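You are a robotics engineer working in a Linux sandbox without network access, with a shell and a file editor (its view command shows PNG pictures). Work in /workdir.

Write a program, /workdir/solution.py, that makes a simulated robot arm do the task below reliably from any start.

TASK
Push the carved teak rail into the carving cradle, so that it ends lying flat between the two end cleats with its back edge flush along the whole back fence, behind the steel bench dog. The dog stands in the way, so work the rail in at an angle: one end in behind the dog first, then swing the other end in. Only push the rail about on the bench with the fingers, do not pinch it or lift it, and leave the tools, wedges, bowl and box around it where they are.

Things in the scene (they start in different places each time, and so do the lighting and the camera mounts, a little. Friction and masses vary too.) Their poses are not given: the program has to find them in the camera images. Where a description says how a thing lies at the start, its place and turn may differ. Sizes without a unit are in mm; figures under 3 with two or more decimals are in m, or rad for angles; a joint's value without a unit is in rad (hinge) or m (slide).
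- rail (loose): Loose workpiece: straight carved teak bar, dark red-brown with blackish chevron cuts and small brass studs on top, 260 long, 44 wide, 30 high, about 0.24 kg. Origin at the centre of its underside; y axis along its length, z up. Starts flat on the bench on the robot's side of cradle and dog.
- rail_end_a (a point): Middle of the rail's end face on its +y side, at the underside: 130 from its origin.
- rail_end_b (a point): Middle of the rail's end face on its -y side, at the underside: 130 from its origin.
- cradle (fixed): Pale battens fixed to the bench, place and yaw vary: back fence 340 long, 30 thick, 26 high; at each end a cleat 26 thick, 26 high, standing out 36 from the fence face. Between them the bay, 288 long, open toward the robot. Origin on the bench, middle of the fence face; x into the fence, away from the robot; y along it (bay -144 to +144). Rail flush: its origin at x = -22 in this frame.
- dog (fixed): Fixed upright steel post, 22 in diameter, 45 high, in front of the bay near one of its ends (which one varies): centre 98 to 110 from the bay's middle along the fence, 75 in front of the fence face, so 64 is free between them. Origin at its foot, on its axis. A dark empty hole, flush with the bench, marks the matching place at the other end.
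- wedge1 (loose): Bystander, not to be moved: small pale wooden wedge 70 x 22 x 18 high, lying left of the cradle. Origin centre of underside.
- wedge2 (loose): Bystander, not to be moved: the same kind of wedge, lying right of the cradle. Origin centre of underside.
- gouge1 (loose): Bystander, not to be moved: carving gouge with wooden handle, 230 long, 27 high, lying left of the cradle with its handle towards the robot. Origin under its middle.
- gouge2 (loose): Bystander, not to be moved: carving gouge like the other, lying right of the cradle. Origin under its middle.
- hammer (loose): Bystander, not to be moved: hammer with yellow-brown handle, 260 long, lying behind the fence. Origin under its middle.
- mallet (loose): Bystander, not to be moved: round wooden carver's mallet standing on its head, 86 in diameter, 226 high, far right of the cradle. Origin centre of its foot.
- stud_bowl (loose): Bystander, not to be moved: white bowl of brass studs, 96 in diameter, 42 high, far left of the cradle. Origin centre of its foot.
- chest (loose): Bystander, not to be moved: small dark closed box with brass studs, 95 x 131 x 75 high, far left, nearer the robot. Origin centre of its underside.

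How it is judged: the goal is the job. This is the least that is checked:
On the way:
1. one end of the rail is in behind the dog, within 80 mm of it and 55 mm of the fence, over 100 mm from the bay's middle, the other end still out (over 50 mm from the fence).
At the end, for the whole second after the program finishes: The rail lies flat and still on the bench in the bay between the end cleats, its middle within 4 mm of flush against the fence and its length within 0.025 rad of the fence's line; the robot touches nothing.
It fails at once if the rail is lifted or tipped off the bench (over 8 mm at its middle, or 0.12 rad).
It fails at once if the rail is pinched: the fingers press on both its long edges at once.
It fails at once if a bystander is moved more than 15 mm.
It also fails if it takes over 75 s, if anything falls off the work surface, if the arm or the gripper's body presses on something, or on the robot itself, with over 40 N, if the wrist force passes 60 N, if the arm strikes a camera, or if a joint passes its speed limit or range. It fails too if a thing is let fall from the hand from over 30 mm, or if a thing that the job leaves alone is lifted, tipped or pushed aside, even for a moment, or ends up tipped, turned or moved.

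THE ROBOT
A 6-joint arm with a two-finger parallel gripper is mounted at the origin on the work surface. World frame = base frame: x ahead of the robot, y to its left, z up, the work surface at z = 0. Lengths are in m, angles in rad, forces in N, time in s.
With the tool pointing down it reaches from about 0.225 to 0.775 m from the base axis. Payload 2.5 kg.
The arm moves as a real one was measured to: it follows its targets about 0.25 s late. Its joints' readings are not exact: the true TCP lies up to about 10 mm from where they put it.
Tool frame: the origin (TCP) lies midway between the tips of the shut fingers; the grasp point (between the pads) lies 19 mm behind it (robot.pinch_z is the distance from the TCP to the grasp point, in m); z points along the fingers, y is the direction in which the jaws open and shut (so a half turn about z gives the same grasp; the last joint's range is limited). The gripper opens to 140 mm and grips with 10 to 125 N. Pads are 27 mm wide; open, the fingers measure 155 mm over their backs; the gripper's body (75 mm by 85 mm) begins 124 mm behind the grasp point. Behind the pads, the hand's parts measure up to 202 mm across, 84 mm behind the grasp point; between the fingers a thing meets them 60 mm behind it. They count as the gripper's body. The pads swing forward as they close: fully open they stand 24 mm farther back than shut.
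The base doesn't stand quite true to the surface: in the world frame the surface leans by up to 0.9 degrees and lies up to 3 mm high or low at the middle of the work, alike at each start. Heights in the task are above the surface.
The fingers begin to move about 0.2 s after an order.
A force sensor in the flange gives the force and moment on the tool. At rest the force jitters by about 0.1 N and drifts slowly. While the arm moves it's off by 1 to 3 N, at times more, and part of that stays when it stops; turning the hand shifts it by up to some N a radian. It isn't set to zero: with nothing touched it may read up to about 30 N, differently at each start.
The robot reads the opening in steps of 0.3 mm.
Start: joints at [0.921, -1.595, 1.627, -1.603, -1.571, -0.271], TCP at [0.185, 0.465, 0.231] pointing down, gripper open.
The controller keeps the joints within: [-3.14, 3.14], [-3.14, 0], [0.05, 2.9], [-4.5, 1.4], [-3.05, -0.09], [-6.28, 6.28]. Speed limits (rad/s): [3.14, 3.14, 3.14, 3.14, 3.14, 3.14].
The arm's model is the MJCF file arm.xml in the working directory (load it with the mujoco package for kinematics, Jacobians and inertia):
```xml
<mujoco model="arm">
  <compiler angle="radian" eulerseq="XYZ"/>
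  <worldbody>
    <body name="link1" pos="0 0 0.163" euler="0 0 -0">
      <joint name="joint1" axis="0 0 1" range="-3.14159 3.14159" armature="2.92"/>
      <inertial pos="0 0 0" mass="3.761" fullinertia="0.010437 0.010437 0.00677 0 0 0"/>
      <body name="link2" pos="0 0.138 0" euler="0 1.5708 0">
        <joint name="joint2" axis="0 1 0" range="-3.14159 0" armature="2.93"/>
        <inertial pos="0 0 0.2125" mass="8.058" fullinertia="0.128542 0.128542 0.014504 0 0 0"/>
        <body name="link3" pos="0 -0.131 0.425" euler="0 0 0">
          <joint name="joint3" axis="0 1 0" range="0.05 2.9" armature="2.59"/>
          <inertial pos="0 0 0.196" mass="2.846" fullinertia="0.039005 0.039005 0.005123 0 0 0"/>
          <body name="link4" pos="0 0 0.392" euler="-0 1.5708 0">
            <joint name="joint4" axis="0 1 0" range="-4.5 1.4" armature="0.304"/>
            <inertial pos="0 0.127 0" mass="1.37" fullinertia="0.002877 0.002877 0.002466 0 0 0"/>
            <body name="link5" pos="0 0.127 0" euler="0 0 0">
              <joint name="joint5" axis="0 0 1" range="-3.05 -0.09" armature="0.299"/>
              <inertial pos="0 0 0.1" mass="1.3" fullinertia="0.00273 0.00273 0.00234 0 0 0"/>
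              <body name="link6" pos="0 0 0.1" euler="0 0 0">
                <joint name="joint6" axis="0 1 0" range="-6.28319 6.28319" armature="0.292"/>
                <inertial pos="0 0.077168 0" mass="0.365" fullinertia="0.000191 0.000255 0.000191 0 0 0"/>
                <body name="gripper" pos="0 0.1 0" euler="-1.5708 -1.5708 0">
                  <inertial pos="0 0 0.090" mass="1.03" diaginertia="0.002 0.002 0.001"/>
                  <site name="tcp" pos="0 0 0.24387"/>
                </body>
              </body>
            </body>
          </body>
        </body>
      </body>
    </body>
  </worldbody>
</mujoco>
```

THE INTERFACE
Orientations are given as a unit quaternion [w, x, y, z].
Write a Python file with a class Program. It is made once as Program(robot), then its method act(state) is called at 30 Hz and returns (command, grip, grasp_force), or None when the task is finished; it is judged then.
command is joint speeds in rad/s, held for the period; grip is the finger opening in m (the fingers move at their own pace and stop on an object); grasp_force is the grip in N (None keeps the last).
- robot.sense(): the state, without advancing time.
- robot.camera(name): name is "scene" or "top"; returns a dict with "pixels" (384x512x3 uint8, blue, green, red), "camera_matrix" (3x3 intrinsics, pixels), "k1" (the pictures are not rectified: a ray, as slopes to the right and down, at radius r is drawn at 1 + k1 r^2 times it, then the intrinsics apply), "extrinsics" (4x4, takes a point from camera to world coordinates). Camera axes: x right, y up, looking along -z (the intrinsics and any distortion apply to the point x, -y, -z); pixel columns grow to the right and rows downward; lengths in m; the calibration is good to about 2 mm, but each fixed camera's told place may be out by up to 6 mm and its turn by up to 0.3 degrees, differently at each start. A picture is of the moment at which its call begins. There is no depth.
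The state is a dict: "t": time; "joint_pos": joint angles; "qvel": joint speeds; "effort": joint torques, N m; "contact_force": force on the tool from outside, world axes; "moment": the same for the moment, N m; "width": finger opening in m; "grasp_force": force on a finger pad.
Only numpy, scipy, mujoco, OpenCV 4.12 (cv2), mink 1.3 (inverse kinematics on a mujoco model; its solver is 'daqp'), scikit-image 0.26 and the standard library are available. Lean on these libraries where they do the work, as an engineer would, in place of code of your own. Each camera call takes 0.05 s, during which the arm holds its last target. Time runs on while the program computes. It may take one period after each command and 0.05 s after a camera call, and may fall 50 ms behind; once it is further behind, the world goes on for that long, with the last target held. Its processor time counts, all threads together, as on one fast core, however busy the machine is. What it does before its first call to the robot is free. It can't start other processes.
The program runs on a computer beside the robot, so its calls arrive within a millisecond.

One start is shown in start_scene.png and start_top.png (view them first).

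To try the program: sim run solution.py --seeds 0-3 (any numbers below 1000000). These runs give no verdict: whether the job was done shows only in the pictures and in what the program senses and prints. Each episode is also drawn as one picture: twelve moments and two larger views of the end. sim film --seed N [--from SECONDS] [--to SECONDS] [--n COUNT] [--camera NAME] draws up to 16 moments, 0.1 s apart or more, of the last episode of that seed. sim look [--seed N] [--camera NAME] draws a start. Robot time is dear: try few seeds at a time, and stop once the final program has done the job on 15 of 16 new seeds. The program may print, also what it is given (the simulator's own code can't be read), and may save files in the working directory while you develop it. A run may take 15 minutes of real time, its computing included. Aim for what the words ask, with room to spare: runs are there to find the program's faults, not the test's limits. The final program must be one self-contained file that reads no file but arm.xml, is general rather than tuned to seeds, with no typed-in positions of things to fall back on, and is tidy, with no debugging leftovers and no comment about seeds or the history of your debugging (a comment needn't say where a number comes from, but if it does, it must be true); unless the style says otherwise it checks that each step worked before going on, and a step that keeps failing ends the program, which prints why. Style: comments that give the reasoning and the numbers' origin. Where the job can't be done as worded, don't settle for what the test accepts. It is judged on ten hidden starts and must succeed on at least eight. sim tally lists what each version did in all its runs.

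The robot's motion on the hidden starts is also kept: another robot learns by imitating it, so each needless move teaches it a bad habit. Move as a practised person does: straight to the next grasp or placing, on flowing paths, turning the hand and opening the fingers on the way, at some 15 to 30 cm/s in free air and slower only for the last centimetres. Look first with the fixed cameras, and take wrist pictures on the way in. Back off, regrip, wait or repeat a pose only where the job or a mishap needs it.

View /workdir/start_scene.png

View /workdir/start_top.png

```bash
cd /workdir; ls -la; cat arm.xml | head -50; sim --help; sim run --help; sim look --help; sim film --help; nproc; python -V
```

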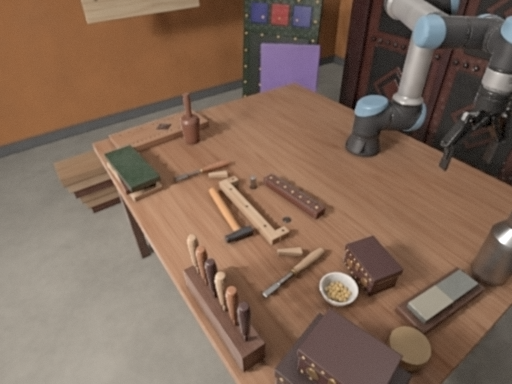

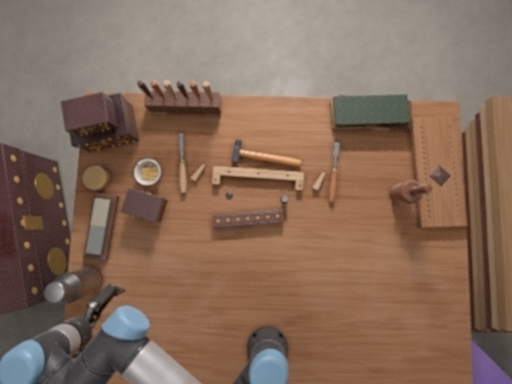

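```text
total 516
drwxr-xr-x  3 agent agent   4096 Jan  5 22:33 .
drwxr-xr-x 23 root  root    4096 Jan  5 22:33 ..
-rw-r--r--  1 agent agent   1910 Jan  1  1970 arm.xml
drwxr-xr-x  2 agent agent   4096 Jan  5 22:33 pics
-rw-r--r--  1 agent agent 266711 Jan  1  1970 start_scene.png
-rw-r--r--  1 agent agent 240263 Jan  1  1970 start_top.png
<mujoco model="arm">
  <compiler angle="radian" eulerseq="XYZ"/>
  <worldbody>
    <body name="link1" pos="0 0 0.163" euler="0 0 -0">
      <joint name="joint1" axis="0 0 1" range="-3.14159 3.14159" armature="2.92"/>
      <inertial pos="0 0 0" mass="3.761" fullinertia="0.010437 0.010437 0.00677 0 0 0"/>
      <body name="link2" pos="0 0.138 0" euler="0 1.5708 0">
        <joint name="joint2" axis="0 1 0" range="-3.14159 0" armature="2.93"/>
        <inertial pos="0 0 0.2125" mass="8.058" fullinertia="0.128542 0.128542 0.014504 0 0 0"/>
        <body name="link3" pos="0 -0.131 0.425" euler="0 0 0">
          <joint name="joint3" axis="0 1 0" range="0.05 2.9" armature="2.59"/>
          <inertial pos="0 0 0.196" mass="2.846" fullinertia="0.039005 0.039005 0.005123 0 0 0"/>
          <body name="link4" pos="0 0 0.392" euler="-0 1.5708 0">
            <joint name="joint4" axis="0 1 0" range="-4.5 1.4" armature="0.304"/>
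            <inertial pos="0 0.127 0" mass="1.37" fullinertia="0.002877 0.002877 0.002466 0 0 0"/>
            <body name="link5" pos="0 0.127 0" euler="0 0 0">
              <joint name="joint5" axis="0 0 1" range="-3.05 -0.09" armature="0.299"/>
              <inertial pos="0 0 0.1" mass="1.3" fullinertia="0.00273 0.00273 0.00234 0 0 0"/>
              <body name="link6" pos="0 0 0.1" euler="0 0 0">
                <joint name="joint6" axis="0 1 0" range="-6.28319 6.28319" armature="0.292"/>
                <inertial pos="0 0.077168 0" mass="0.365" fullinertia="0.000191 0.000255 0.000191 0 0 0"/>
                <body name="gripper" pos="0 0.1 0" euler="-1.5708 -1.5708 0">
                  <inertial pos="0 0 0.090" mass="1.03" diaginertia="0.002 0.002 0.001"/>
                  <site name="tcp" pos="0 0 0.24387"/>
                </body>
              </body>
            </body>
          </body>
        </body>
      </body>
    </body>
  </worldbody>
</mujoco>usage: sim [-h] {run,look,film,tally} ...

positional arguments:
  {run,look,film,tally}

options:
  -h, --help            show this help message and exit
usage: sim run [-h] [--seeds SEEDS] [--film] program

positional arguments:
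  program

options:
  -h, --help     show this help message and exit
  --seeds SEEDS
  --film
usage: sim look [-h] [--seed SEED] [--camera CAMERA]

options:
  -h, --help       show this help message and exit
  --seed SEED
  --camera CAMERA
usage: sim film [-h] [--seed SEED] [--from START] [--to STOP] [--n N]
                [--camera CAMERA]

options:
  -h, --help       show this help message and exit
  --seed SEED
  --from START
  --to STOP
  --n N
  --camera CAMERA
4
Python 3.13.15
```

```bash
cd /workdir; mkdir -p dev data; cat > dev/grab.py <<'E'
import numpy as np, pickle, hashlib, os
class Program:
    def __init__(s, robot):
        s.r=robot
    def act(s, st):
        d={n:s.r.camera(n) for n in ("top","scene")}
        d['top2']=s.r.camera('top')
        d['st']=st
        h=hashlib.md5(d['top']['extrinsics'].tobytes()).hexdigest()[:6]
        pickle.dump(d,open(f'/workdir/data/g_{h}.pkl','wb'))
        print('ID',h, [a for a in dir(s.r) if not a.startswith('_')])
        return None
E
time sim run dev/grab.py --seeds 0-7; ls data pics
```

```text
seed 0: ran (1.45 s)
  peaks (forces smoothed over 0.04 s; joint_speed as a share of its limit): {'wrist_N': 0.03, 'joint_speed': 0.0}
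  printed:
    ID 340615 ['MotionError', 'camera', 'pinch_z', 'sense']
seed 1: ran (1.45 s)
  peaks (forces smoothed over 0.04 s; joint_speed as a share of its limit): {'wrist_N': 0.03, 'joint_speed': 0.0}
  printed:
    ID bc5cf8 ['MotionError', 'camera', 'pinch_z', 'sense']
seed 2: ran (1.45 s)
  peaks (forces smoothed over 0.04 s; joint_speed as a share of its limit): {'wrist_N': 0.03, 'joint_speed': 0.0}
  printed:
    ID af5dd1 ['MotionError', 'camera', 'pinch_z', 'sense']
seed 3: ran (1.45 s)
  peaks (forces smoothed over 0.04 s; joint_speed as a share of its limit): {'wrist_N': 0.03, 'joint_speed': 0.0}
  printed:
    ID 30c5b3 ['MotionError', 'camera', 'pinch_z', 'sense']
seed 4: ran (1.45 s)
  peaks (forces smoothed over 0.04 s; joint_speed as a share of its limit): {'wrist_N': 0.03, 'joint_speed': 0.0}
  printed:
    ID e81769 ['MotionError', 'camera', 'pinch_z', 'sense']
seed 5: ran (1.45 s)
  peaks (forces smoothed over 0.04 s; joint_speed as a share of its limit): {'wrist_N': 0.03, 'joint_speed': 0.0}
  printed:
    ID 921308 ['MotionError', 'camera', 'pinch_z', 'sense']
seed 6: ran (1.45 s)
  peaks (forces smoothed over 0.04 s; joint_speed as a share of its limit): {'wrist_N': 0.03, 'joint_speed': 0.0}
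  printed:
    ID 29592f ['MotionError', 'camera', 'pinch_z', 'sense']
seed 7: ran (1.45 s)
  peaks (forces smoothed over 0.04 s; joint_speed as a share of its limit): {'wrist_N': 0.03, 'joint_speed': 0.0}
  printed:
    ID 48d428 ['MotionError', 'camera', 'pinch_z', 'sense']
8 run
data:
g_29592f.pkl
g_30c5b3.pkl
g_340615.pkl
g_48d428.pkl
g_921308.pkl
g_af5dd1.pkl
g_bc5cf8.pkl
g_e81769.pkl

pics:

real	0m5.598s
user	0m0.023s
sys	0m0.004s
```

```bash
cd /workdir; cat > dev/v.py <<'E'
import pickle,glob,cv2,numpy as np
np.set_printoptions(precision=4,suppress=True)
ids="340615 bc5cf8 af5dd1 30c5b3 e81769 921308 29592f 48d428".split()
T=[];S=[]
for i in ids:
    d=pickle.load(open(f'data/g_{i}.pkl','rb'))
    if i in ids[:2]:
        for n in('top','scene'):
            print(n,{k:v for k,v in d[n].items() if k!='pixels'})
        print(d['st'])
        print('noise',(d['top']['pixels'].astype(float)-d['top2']['pixels']).std())
    T.append(cv2.resize(d['top']['pixels'][125:265,165:355],None,fx=4,fy=4,interpolation=cv2.INTER_CUBIC))
    S.append(cv2.resize(d['scene']['pixels'][135:275,170:360],None,fx=4,fy=4,interpolation=cv2.INTER_CUBIC))
g=lambda L:np.vstack([np.hstack(L[i:i+2]) for i in range(0,8,2)])
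cv2.imwrite('pics/T.png',g(T));cv2.imwrite('pics/S.png',g(S))
E
python dev/v.py; ls . pics
```

View /workdir/pics/T.png

View /workdir/pics/S.png

```text
top {'camera_matrix': array([[316.8106,   0.    , 258.0277],
       [  0.    , 316.8106, 185.3148],
       [  0.    ,   0.    ,   1.    ]]), 'k1': -0.02221538977022419, 'extrinsics': array([[-0.0074,  0.992 , -0.1258,  0.4463],
       [-1.    , -0.0069,  0.0037,  0.0204],
       [ 0.0028,  0.1258,  0.9921,  1.1865],
       [ 0.    ,  0.    ,  0.    ,  1.    ]])}
scene {'camera_matrix': array([[337.5976,   0.    , 256.1446],
       [  0.    , 337.5976, 187.862 ],
       [  0.    ,   0.    ,   1.    ]]), 'k1': -0.04744113766314333, 'extrinsics': array([[-0.8229, -0.3779,  0.4242,  1.0747],
       [ 0.5681, -0.55  ,  0.6121,  0.7516],
       [ 0.002 ,  0.7447,  0.6674,  0.8111],
       [ 0.    ,  0.    ,  0.    ,  1.    ]])}
{'t': 0.0, 'joint_pos': array([ 0.9207, -1.5945,  1.6272, -1.6035, -1.5708, -0.2713]), 'qvel': array([ 0.0011, -0.0007, -0.0023, -0.001 , -0.0021, -0.0002]), 'effort': array([  0.2351, -22.8437, -23.6764,  -2.6752,   0.0176,   0.0197]), 'contact_force': array([  9.4329,  18.3703, -30.7855]), 'moment': array([ 0.4428, -0.567 , -0.2019]), 'grasp_force': 0.0, 'width': 0.13999999999999999}
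noise 2.0787603669770527
top {'camera_matrix': array([[316.8106,   0.    , 258.0277],
       [  0.    , 316.8106, 185.3148],
       [  0.    ,   0.    ,   1.    ]]), 'k1': -0.02221538977022419, 'extrinsics': array([[-0.02  ,  0.9907, -0.1348,  0.4286],
       [-0.9998, -0.0202,  0.0001,  0.0309],
       [-0.0026,  0.1348,  0.9909,  1.2075],
       [ 0.    ,  0.    ,  0.    ,  1.    ]])}
scene {'camera_matrix': array([[337.5976,   0.    , 256.1446],
       [  0.    , 337.5976, 187.862 ],
       [  0.    ,   0.    ,   1.    ]]), 'k1': -0.04744113766314333, 'extrinsics': array([[-0.8104, -0.3885,  0.4386,  1.0778],
       [ 0.5859, -0.5367,  0.6071,  0.7302],
       [-0.0004,  0.749 ,  0.6626,  0.7728],
       [ 0.    ,  0.    ,  0.    ,  1.    ]])}
{'t': 0.0, 'joint_pos': array([ 0.9207, -1.5945,  1.6272, -1.6035, -1.5708, -0.2713]), 'qvel': array([-0.0005,  0.0004, -0.0019, -0.0002,  0.0023,  0.0018]), 'effort': array([  0.2458, -22.9083, -23.652 ,  -2.6679,   0.072 ,   0.0458]), 'contact_force': array([  2.802 , -17.3417,  -7.9338]), 'moment': array([-0.1868,  0.0719, -0.2122]), 'grasp_force': 0.0, 'width': 0.13999999999999999}
noise 2.3218898391613116
.:
arm.xml
data
dev
pics
start_scene.png
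start_top.png

pics:
S.png
T.png
```

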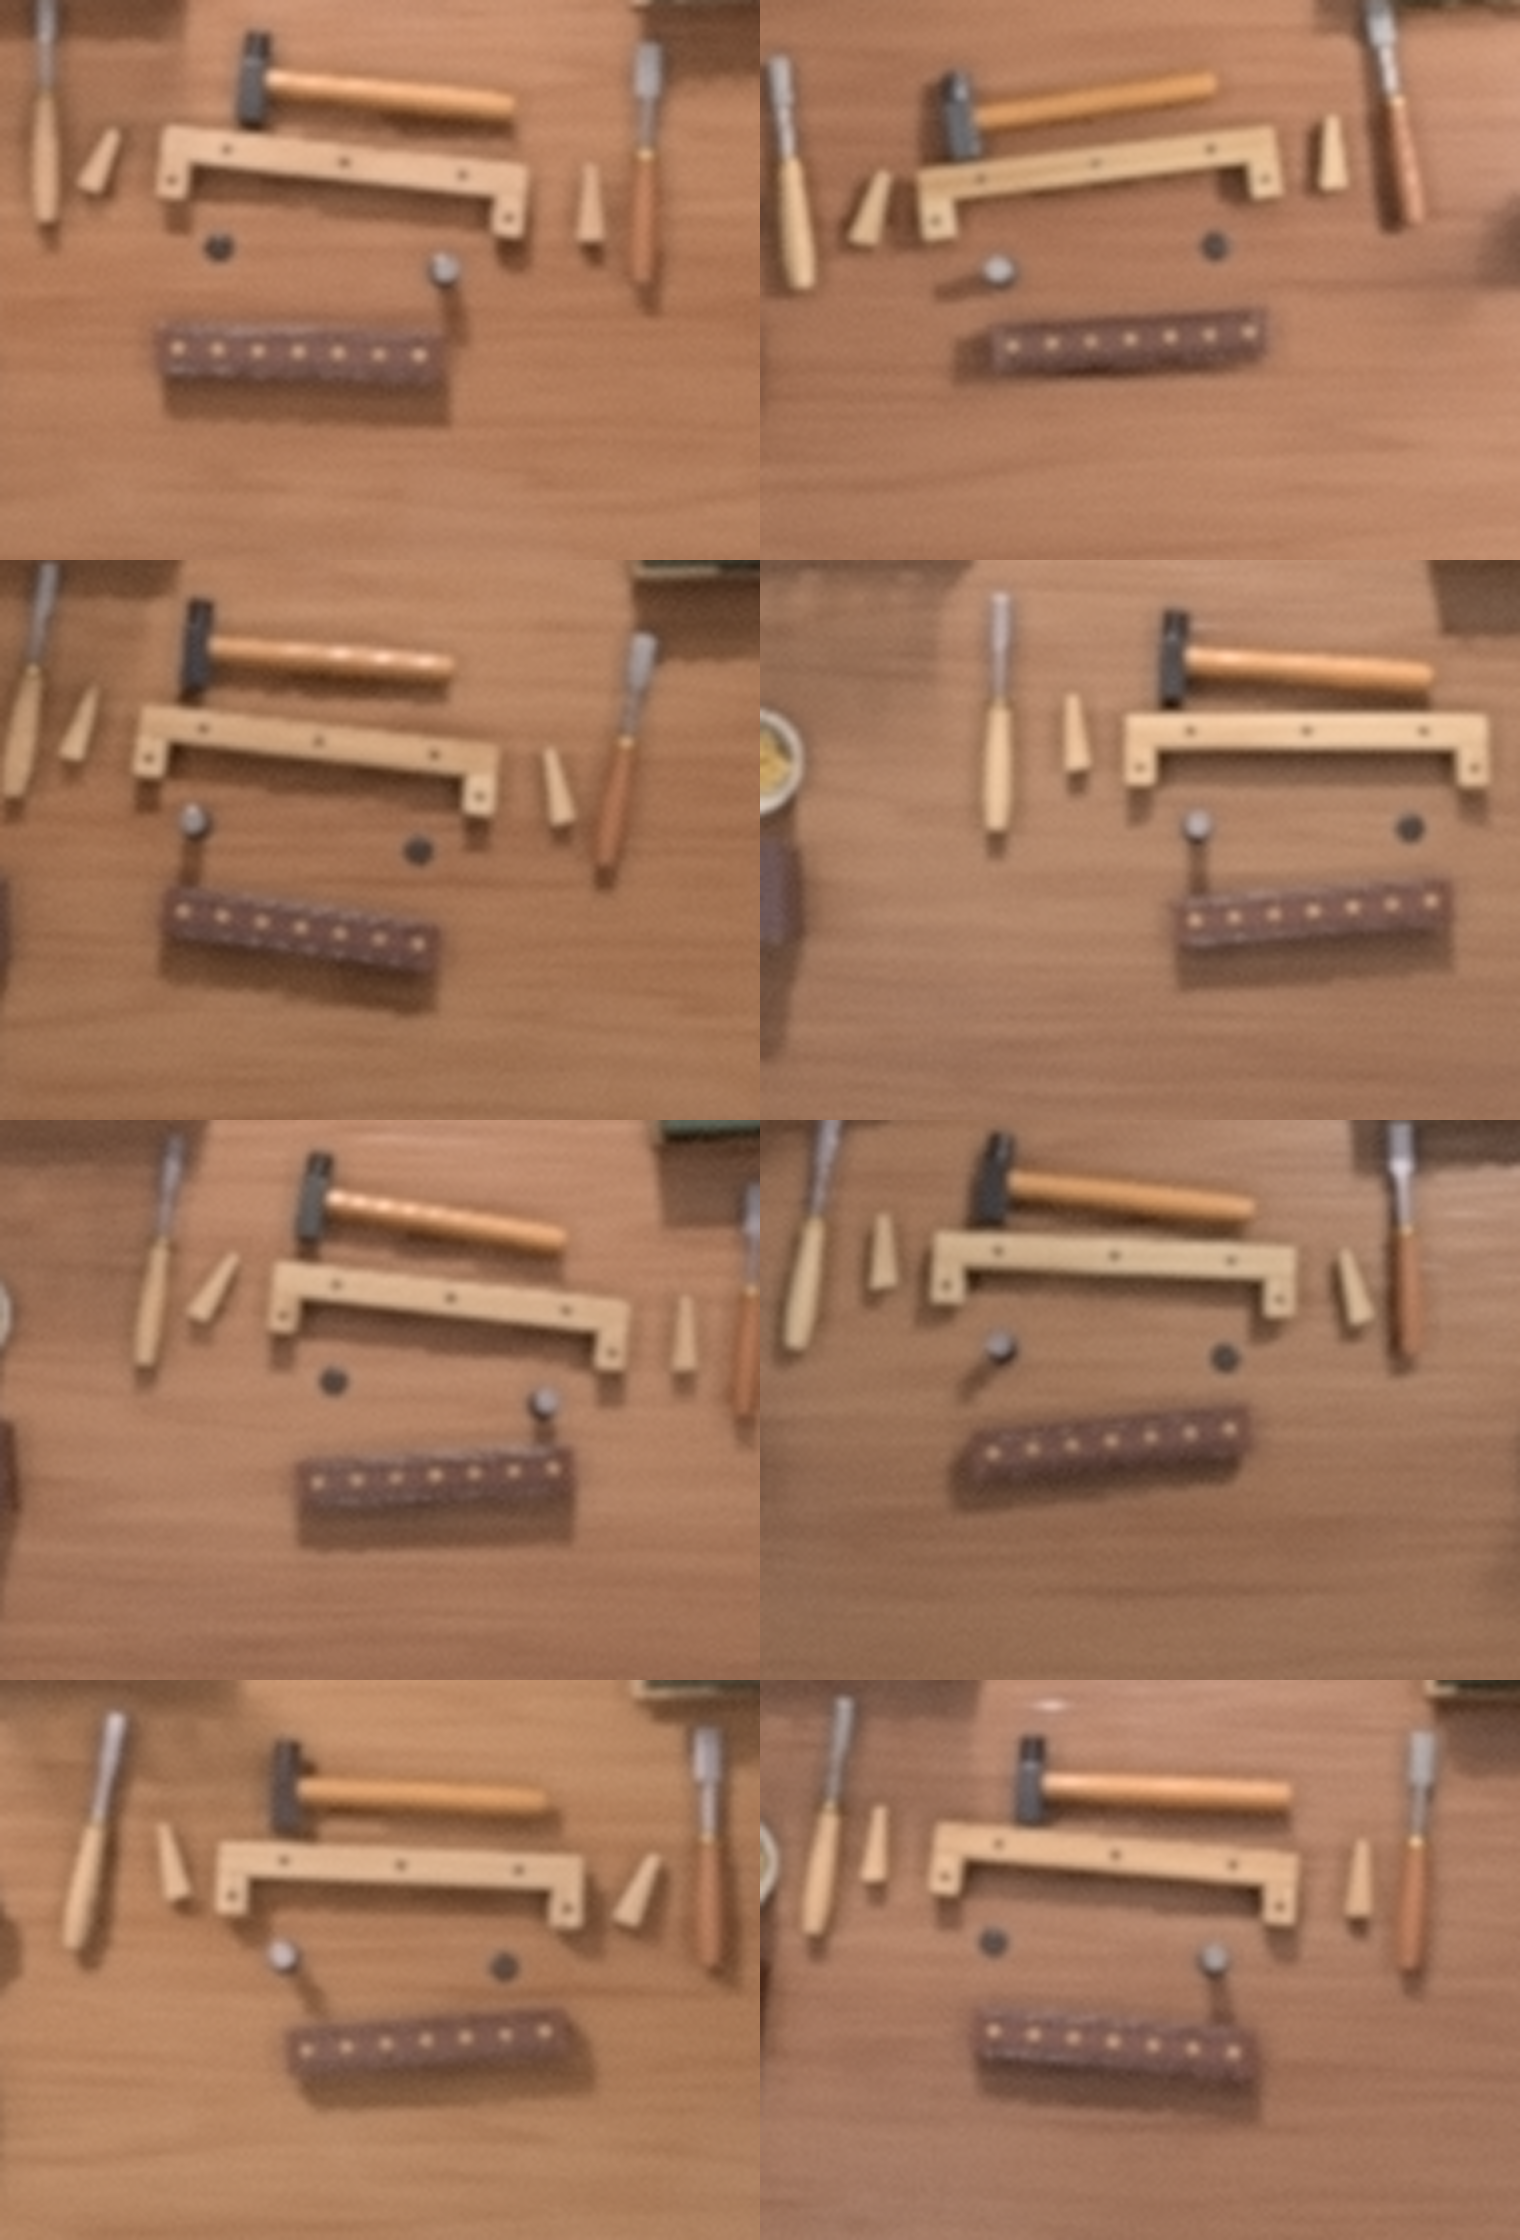

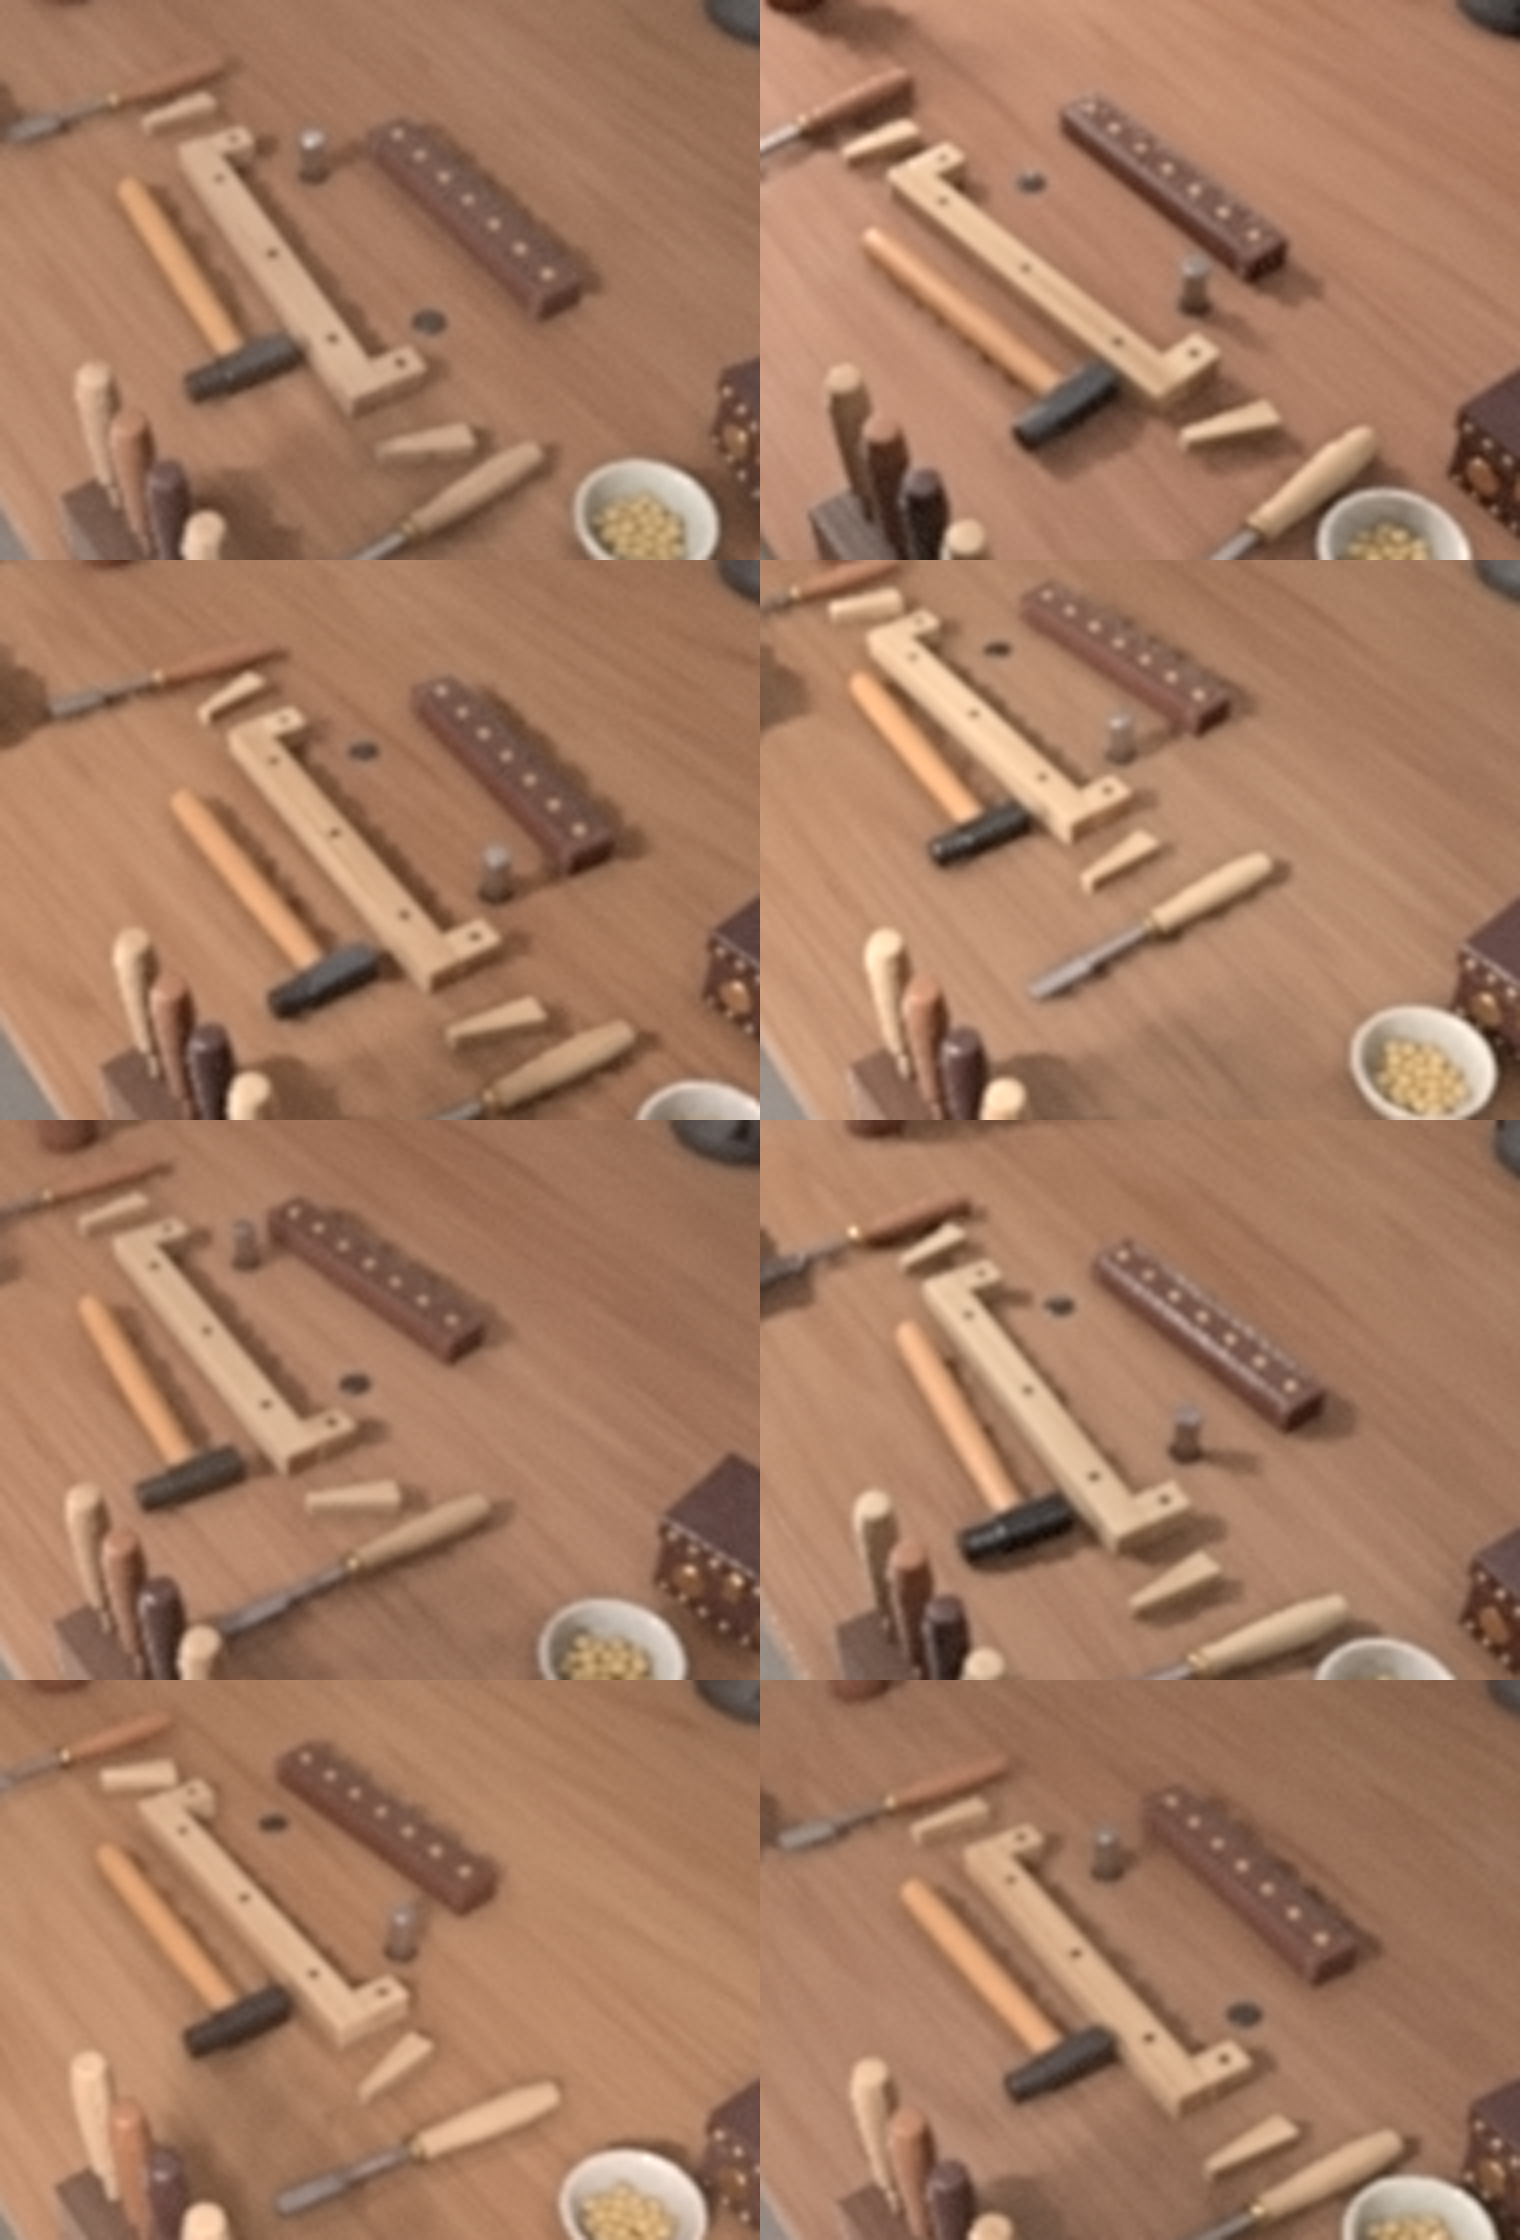

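```bash
cd /workdir; cat > dev/m.py <<'E'
import pickle,glob,cv2,numpy as np
from scipy import ndimage as ndi
np.set_printoptions(precision=1,suppress=True,linewidth=200)
ids="340615 bc5cf8 af5dd1 30c5b3 e81769 921308 29592f 48d428".split()
def rays(c,uv):
    n=cv2.undistortPoints(np.asarray(uv,float).reshape(-1,1,2),c['camera_matrix'],np.array([c['k1'],0,0,0])).reshape(-1,2)
    return np.c_[n[:,0],-n[:,1],-np.ones(len(n))]@c['extrinsics'][:3,:3].T
def plane(c,uv,z):
    d=rays(c,uv);o=c['extrinsics'][:3,3]
    return (o+d*((z-o[2])/d[:,2:]))[:,:2]
def spots(c,sign):
    g=np.log(c['pixels'][:,:,1].astype(np.float32)+10)*sign
    g=cv2.GaussianBlur(g,(0,0),1.0)
    xx=cv2.Sobel(g,-1,2,0,ksize=1);yy=cv2.Sobel(g,-1,0,2,ksize=1);xy=cv2.Sobel(g,-1,1,1,ksize=3)/4
    r=-(xx+yy)/2-np.sqrt(((xx-yy)/2)**2+xy**2)
    v,u=np.nonzero((r==cv2.dilate(r,np.ones((3,3))))&(r>0.012))
    k=(u>2)&(v>2)&(u<509)&(v<381);u=u[k];v=v[k]
    L=-(xx+yy)
    du=.5*(L[v,u-1]-L[v,u+1])/(L[v,u-1]-2*L[v,u]+L[v,u+1]);dv=.5*(L[v-1,u]-L[v+1,u])/(L[v-1,u]-2*L[v,u]+L[v+1,u])
    return np.c_[u+du.clip(-1,1),v+dv.clip(-1,1)],r[v,u]
if __name__=='__main__':
  out=[]
  for i in [ids[0],ids[4],ids[5]]:
    d=pickle.load(open(f'data/g_{i}.pkl','rb'));row=[]
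    for n,(y0,x0) in(('top',(125,165)),('scene',(135,170))):
        im=cv2.resize(d[n]['pixels'][y0:y0+130,x0:x0+180],None,fx=5,fy=5,interpolation=cv2.INTER_CUBIC)
        for sg,col in((1,(0,255,0)),(-1,(255,0,0))):
            uv,r=spots(d[n],sg)
            for p,q in zip(uv,r):
                p=tuple(int(a) for a in (p-[x0,y0]+.5)*5);cv2.circle(im,p,7,col,1);cv2.putText(im,str(int(q*1000)),(p[0]+6,p[1]-6),0,.4,col)
        row.append(im)
    out.append(np.hstack(row))
  cv2.imwrite('pics/a.png',np.vstack(out))
E
python dev/m.py
```

View /workdir/pics/a.png

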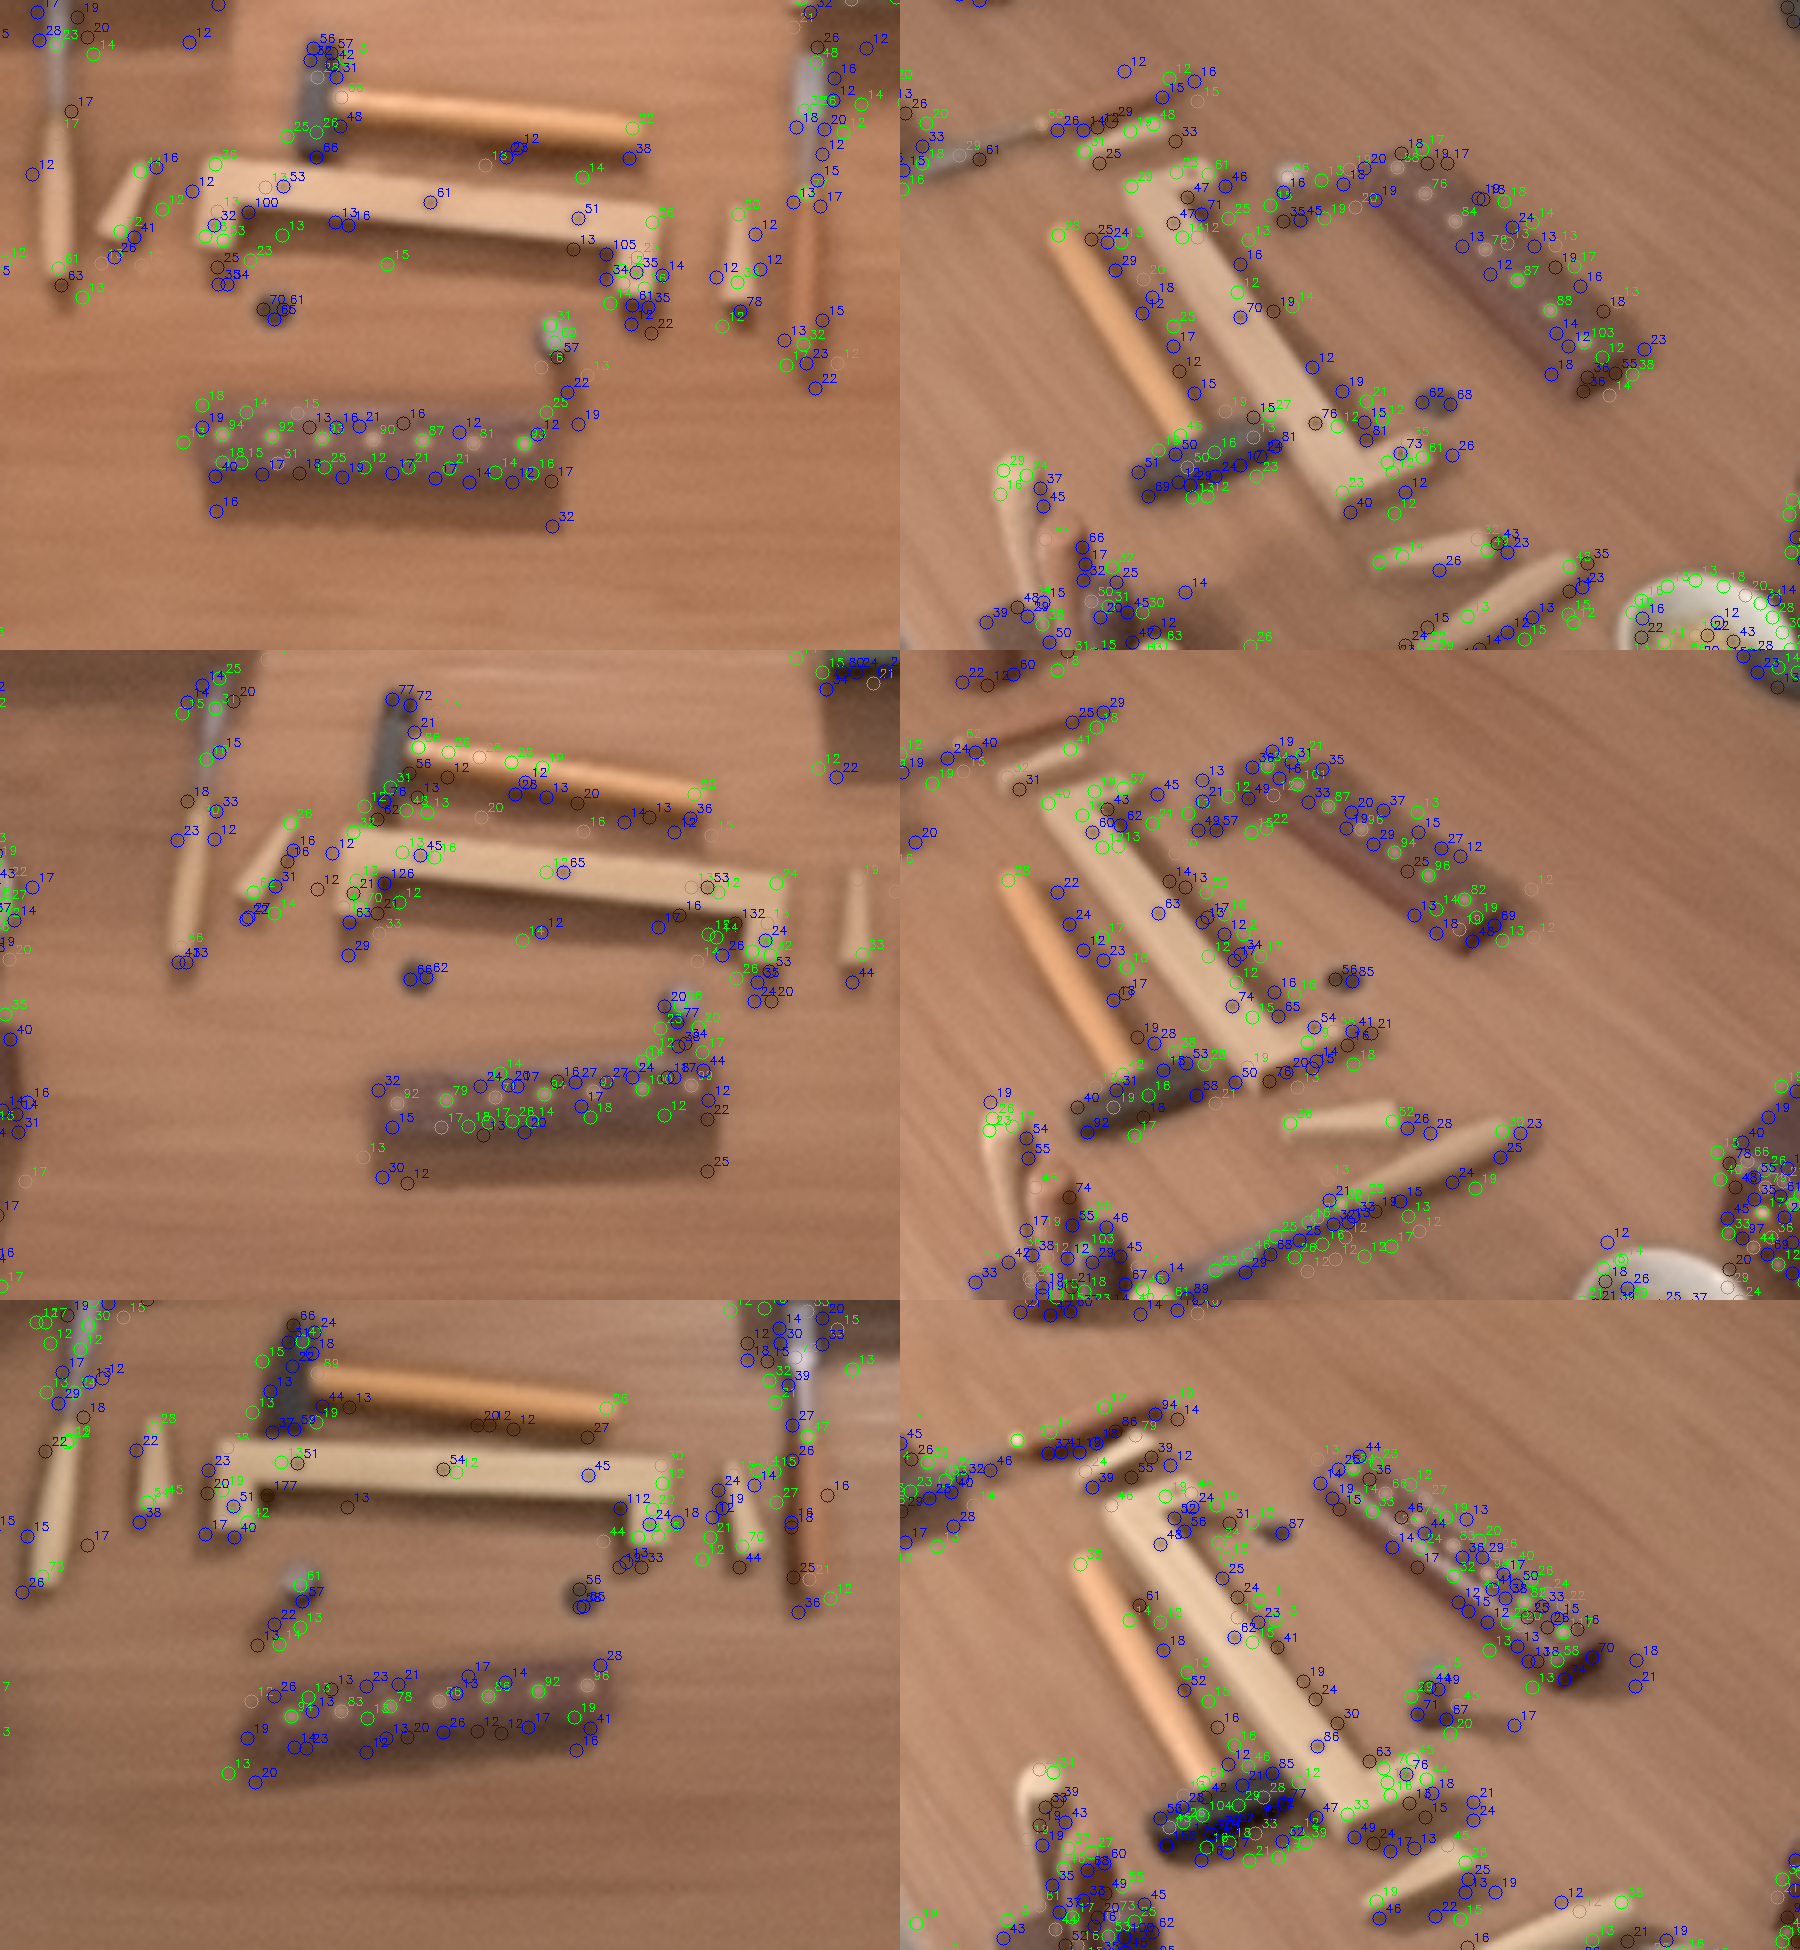

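```bash
cd /workdir; cat > dev/m2.py <<'E'
from m import *
P={0:dict(top=([(222,435),(272,436),(322,438),(373,440),(422,440),(473,443),(524,444)],[(215,225),(283,186),(430,202),(578,218),(636,272)]),
 scene=([(1397,167),(1425,194),(1455,221),(1485,249),(1517,280),(1550,310),(1584,343)],[(1400,453),(1315,423),(1240,317),(1173,223),(1187,197)])),
 4:dict(top=([(397,1103),(446,1100),(495,1097),(544,1094),(593,1091),(642,1089),(691,1085)],[(353,893),(420,855),(563,872),(707,887),(765,940)]),
 scene=([(1267,766),(1297,785),(1328,807),(1361,829),(1394,852),(1428,875),(1464,899)],[(1314,1027),(1232,1006),(1158,913),(1092,832),(1107,809)]))}
for k,v in P.items():
    d=pickle.load(open(f'data/g_{ids[k]}.pkl','rb'))
    for n,(y0,x0) in(('top',(125,165)),('scene',(135,170))):
        for pts,sg,z in zip(v[n],(1,-1),(.031,.026)):
            p=(np.array(pts)%[900,650])/5-.5+[x0,y0]
            uv,r=spots(d[n],sg);p=uv[np.linalg.norm(uv[None]-p[:,None],axis=2).argmin(1)]
            w=plane(d[n],p,z)*1000
            o=w[len(w)//2];a=w[1]-w[-2];a/=np.linalg.norm(a);a*=np.sign(a[1]);R=np.array([[a[1],-a[0]],a])
            print(k,n,o,round(np.arctan2(-a[0],a[1]),3),((w-o)@R.T).ravel())
        # rectified cradle
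        g=np.mgrid[60:-100:-.25,190:-190:-.25].reshape(2,-1).T+[-15,0]
        W=np.c_[(g@R+o)/1000,np.full(len(g),.026)];c=d[n];E=c['extrinsics'];q=(W-E[:3,3])@E[:3,:3];s=np.c_[q[:,0],-q[:,1]]/-q[:,2:]
        s*=1+c['k1']*(s**2).sum(1,keepdims=True);K=c['camera_matrix'];uv=(s*K[0,0]+K[:2,2]).reshape(640,1520,2).astype(np.float32)
        im=cv2.remap(c['pixels'],uv,None,cv2.INTER_CUBIC)
        poly=np.array([(30,170),(30,-170),(-36,-170),(-36,-144),(0,-144),(0,144),(-36,144),(-36,170)])
        cv2.polylines(im,[np.c_[(190-poly[:,1])*4,(60-poly[:,0])*4]],True,(0,255,0))
        cv2.line(im,(0,540),(1520,540),(0,255,0))
        if k==0: cv2.imwrite(f'pics/r_{n}.png',im)
cv2.imwrite('pics/a.png',np.vstack([cv2.imread(f'pics/r_{n}.png') for n in('top','scene')]))
E
python dev/m2.py
```

View /workdir/pics/a.png

```text
0 top [493.8  85.6] -0.039 [   0.   109.7   -0.3   73.5   -0.6   36.7    0.     0.     0.2  -36.3   -0.3  -73.3    0.4 -110. ]
0 top [669.6  43. ] -0.117 [ -34.4  157.8    0.2  110.5    0.     0.     0.2 -110.4  -35.2 -157.1]
0 scene [480.5  81.2] -0.034 [   0.6 -108.7    0.3  -73.2    0.2  -36.     0.     0.     0.4   38.     0.3   74.2    0.3  110.3]
0 scene [656.3  38.2] -0.115 [ -34.7  157.2    0.1  109.7    0.     0.     0.1 -110.8  -20.9 -132.2]
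4 top [488.8 -23.3] 0.069 [  -0.5  109.6   -0.4   73.1   -0.4   36.8    0.     0.    -0.4  -35.9   -0.4  -72.7   -0.1 -109.4]
4 top [657.4 -36.9] -0.103 [ -34.6  156.5    0.5  109.3    0.     0.     0.5 -109.9  -35.  -156.9]
4 scene [489.3 -25.4] 0.071 [   2.3 -108.8   -0.   -74.4    0.2  -37.4    0.     0.     0.3   36.4   -0.    72.6   -0.6  108.8]
4 scene [658.7 -40.3] -0.096 [ -35.5  157.2    0.3  111.1    0.     0.     0.3 -109.6  -21.7 -130.3]
```

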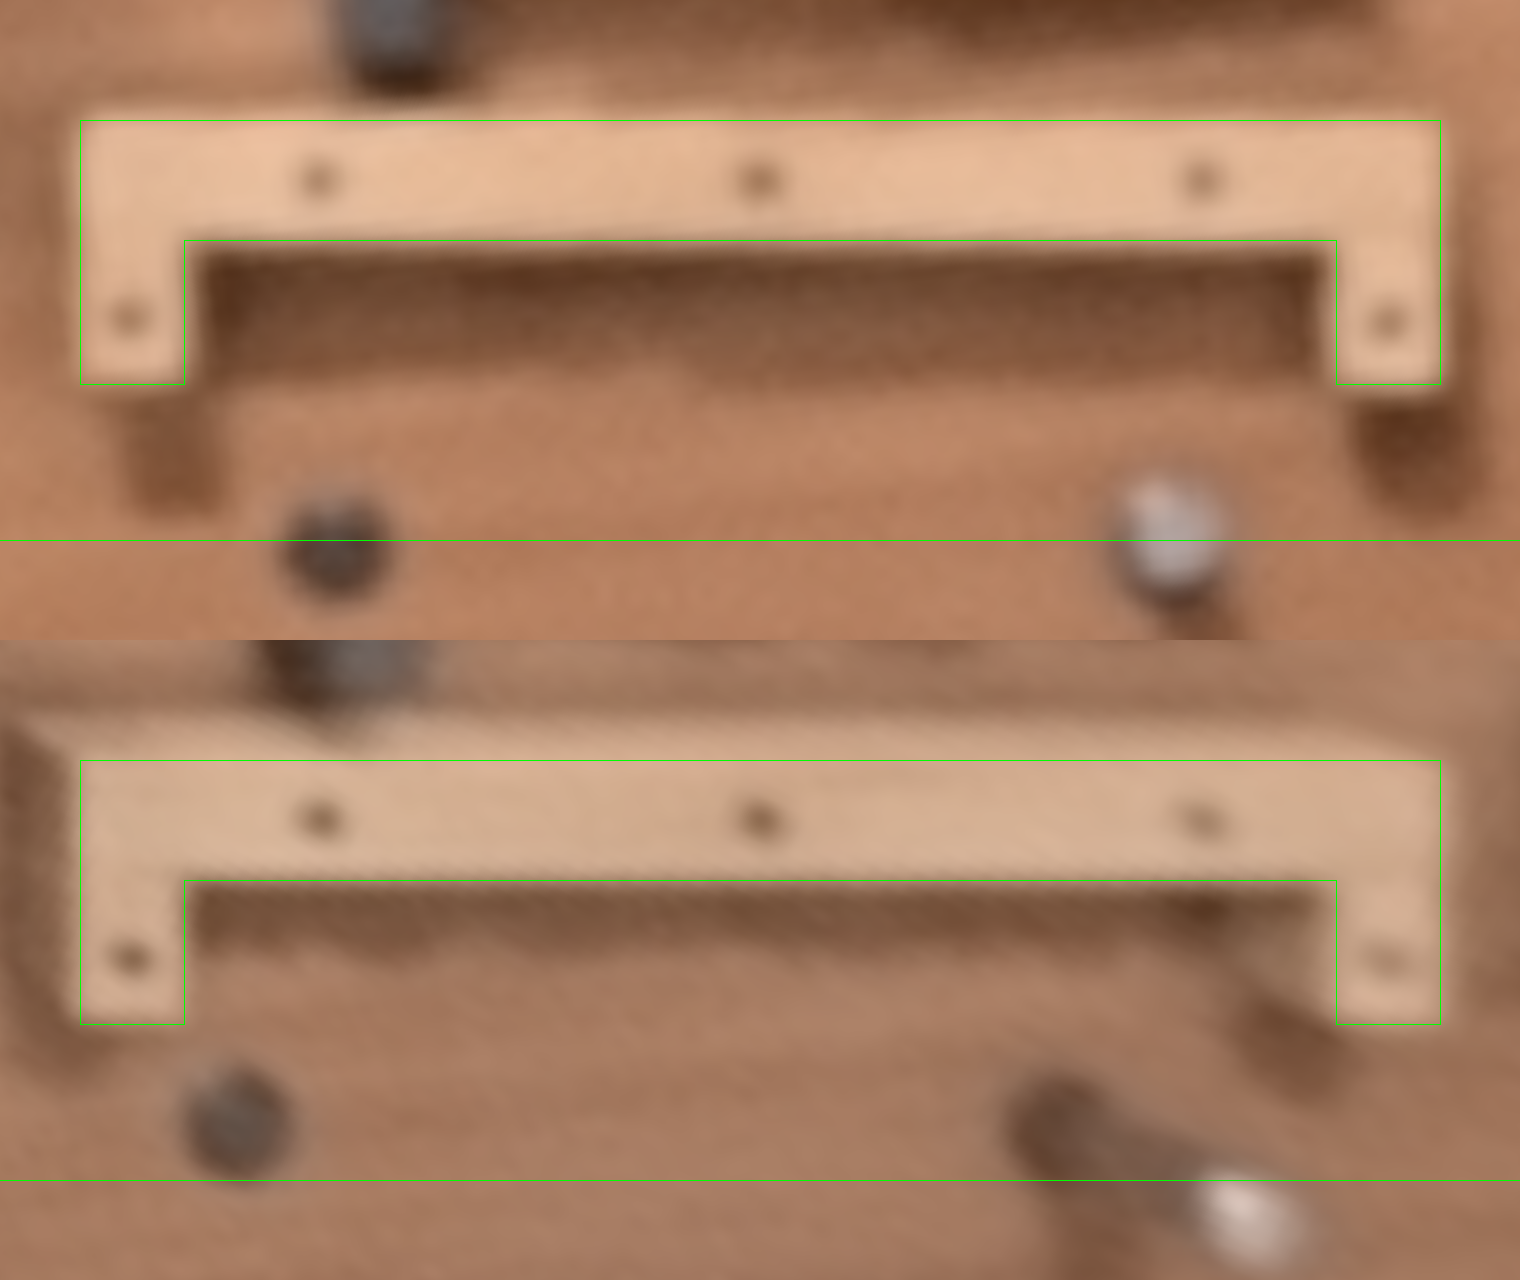

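```bash
cd /workdir; cat > dev/probe.py <<'E'
import numpy as np, pickle, hashlib, mujoco
from scipy.spatial.transform import Rotation as Rot
DT=1/30
class Program:
    def __init__(s, robot):
        s.r=robot; s.m=mujoco.MjModel.from_xml_path('arm.xml'); s.d=mujoco.MjData(s.m); s.g=s.run(); s.log=[]; s.pics=[]
    def fk(s,q):
        s.d.qpos[:]=q; mujoco.mj_kinematics(s.m,s.d); mujoco.mj_comPos(s.m,s.d); return s.d.site_xpos[0].copy(), s.d.site_xmat[0].reshape(3,3).copy()
    def ik(s,p,yaw):
        q=s.q.copy(); R=Rot.from_euler('z',yaw).as_matrix()@np.diag([1,-1,-1.]);J=np.zeros((6,6))
        for _ in range(3):
            a,b=s.fk(q); mujoco.mj_jacSite(s.m,s.d,J[:3],J[3:],0)
            q+=np.linalg.solve(J,np.r_[p-a,Rot.from_matrix(R@b.T).as_rotvec()])
        return q
    def go(s,p):
        q=s.ik(p[:3],p[3]); v=(q-s.q)/DT; s.q=q; s.p=np.array(p); return v,0.,40
    def move(s,p,T):
        p0=s.p.copy(); n=int(T*30)
        for i in range(1,n+1):
            u=i/n; yield s.go(p0+(np.array(p)-p0)*(10*u**3-15*u**4+6*u**5))
    def run(s):
        s.q=s.st['joint_pos'].copy(); p,R=s.fk(s.q); yaw=np.arctan2(R[1,0],R[0,0]); s.p=np.r_[p,yaw]; print('yaw',yaw)
        Y=np.pi*round(yaw/np.pi)
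        for k,xy in enumerate([(.40,.17),(.40,-.17)]):
            yield from s.move([*xy,.06 if k==0 else .016,Y],2)
            yield from s.move([*xy,.016,Y],.6)
            yield from s.move(s.p,.6)
            s.pics.append((s.fk(s.st['joint_pos']),{n:s.r.camera(n) for n in('top','scene')}))
            print('track err',(s.fk(s.st['joint_pos'])[0]-s.p[:3]).round(4))
            f0=s.st['contact_force']
            while s.st['contact_force'][2]-f0[2]<4 and s.p[2]>-.02:
                yield s.go(s.p-[0,0,.008*DT,0])
            a=s.fk(s.st['joint_pos'])[0]
            print('touch',a.round(4),s.p[2].round(4))
            yield s.go(s.p+[0,0,.003,0])
            yield from s.move([*xy,.02,Y],.5)
        h=hashlib.md5(s.pics[0][1]['top']['extrinsics'].tobytes()).hexdigest()[:6]
        pickle.dump((s.log,s.pics),open(f'data/p_{h}.pkl','wb'))
    def act(s, st):
        s.st=st; o=next(s.g,None)
        s.log.append(np.r_[st['t'],s.p,s.fk(st['joint_pos'])[0],st['contact_force'],st['width']])
        return o
E
sim run dev/probe.py --seeds 0-3; ls . pics; python -c "import matplotlib"
```

```text
seed 0: ran (13.2 s)
  peaks (forces smoothed over 0.04 s; joint_speed as a share of its limit): {'wrist_N': 23.59, 'joint_speed': 0.25}
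  printed:
    yaw 1.1920116732392085
    track err [ 0.     -0.      0.0001]
    touch [0.4    0.17   0.0009] -0.0011
    track err [ 0. -0.  0.]
    touch [ 0.4    -0.17    0.0011] -0.0008
seed 1: ran (13.2 s)
  peaks (forces smoothed over 0.04 s; joint_speed as a share of its limit): {'wrist_N': 23.76, 'joint_speed': 0.25}
  printed:
    yaw 1.1919996732060723
    track err [-0.     -0.      0.0001]
    touch [0.4    0.17   0.0009] -0.0011
    track err [-0.  0. -0.]
    touch [ 0.4    -0.17    0.0011] -0.0008
seed 2: ran (13.2 s)
  peaks (forces smoothed over 0.04 s; joint_speed as a share of its limit): {'wrist_N': 23.75, 'joint_speed': 0.25}
  printed:
    yaw 1.192011673206072
    track err [-0.     -0.      0.0001]
    touch [0.4    0.17   0.0009] -0.0011
    track err [ 0. -0.  0.]
    touch [ 0.4    -0.1701  0.0012] -0.0008
seed 3: ran (13.2 s)
  peaks (forces smoothed over 0.04 s; joint_speed as a share of its limit): {'wrist_N': 23.8, 'joint_speed': 0.25}
  printed:
    yaw 1.1919996731956979
    track err [ 0.     -0.      0.0001]
    touch [0.4    0.17   0.0009] -0.0011
    track err [-0. -0. -0.]
    touch [ 0.4    -0.17    0.0011] -0.0008
seed 0 drawn, picture: /workdir/pics/film_12_0.png
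seed 1 drawn, picture: /workdir/pics/film_12_1.png
seed 2 drawn, picture: /workdir/pics/film_12_2.png
seed 3 drawn, picture: /workdir/pics/film_12_3.png
4 run
.:
arm.xml
data
dev
pics
start_scene.png
start_top.png

pics:
S.png
T.png
a.png
film_12_0.png
film_12_1.png
film_12_2.png
film_12_3.png
r_scene.png
r_top.png
Traceback (most recent call last):
  File "<string>", line 1, in <module>
    import matplotlib
ModuleNotFoundError: No module named 'matplotlib'
```

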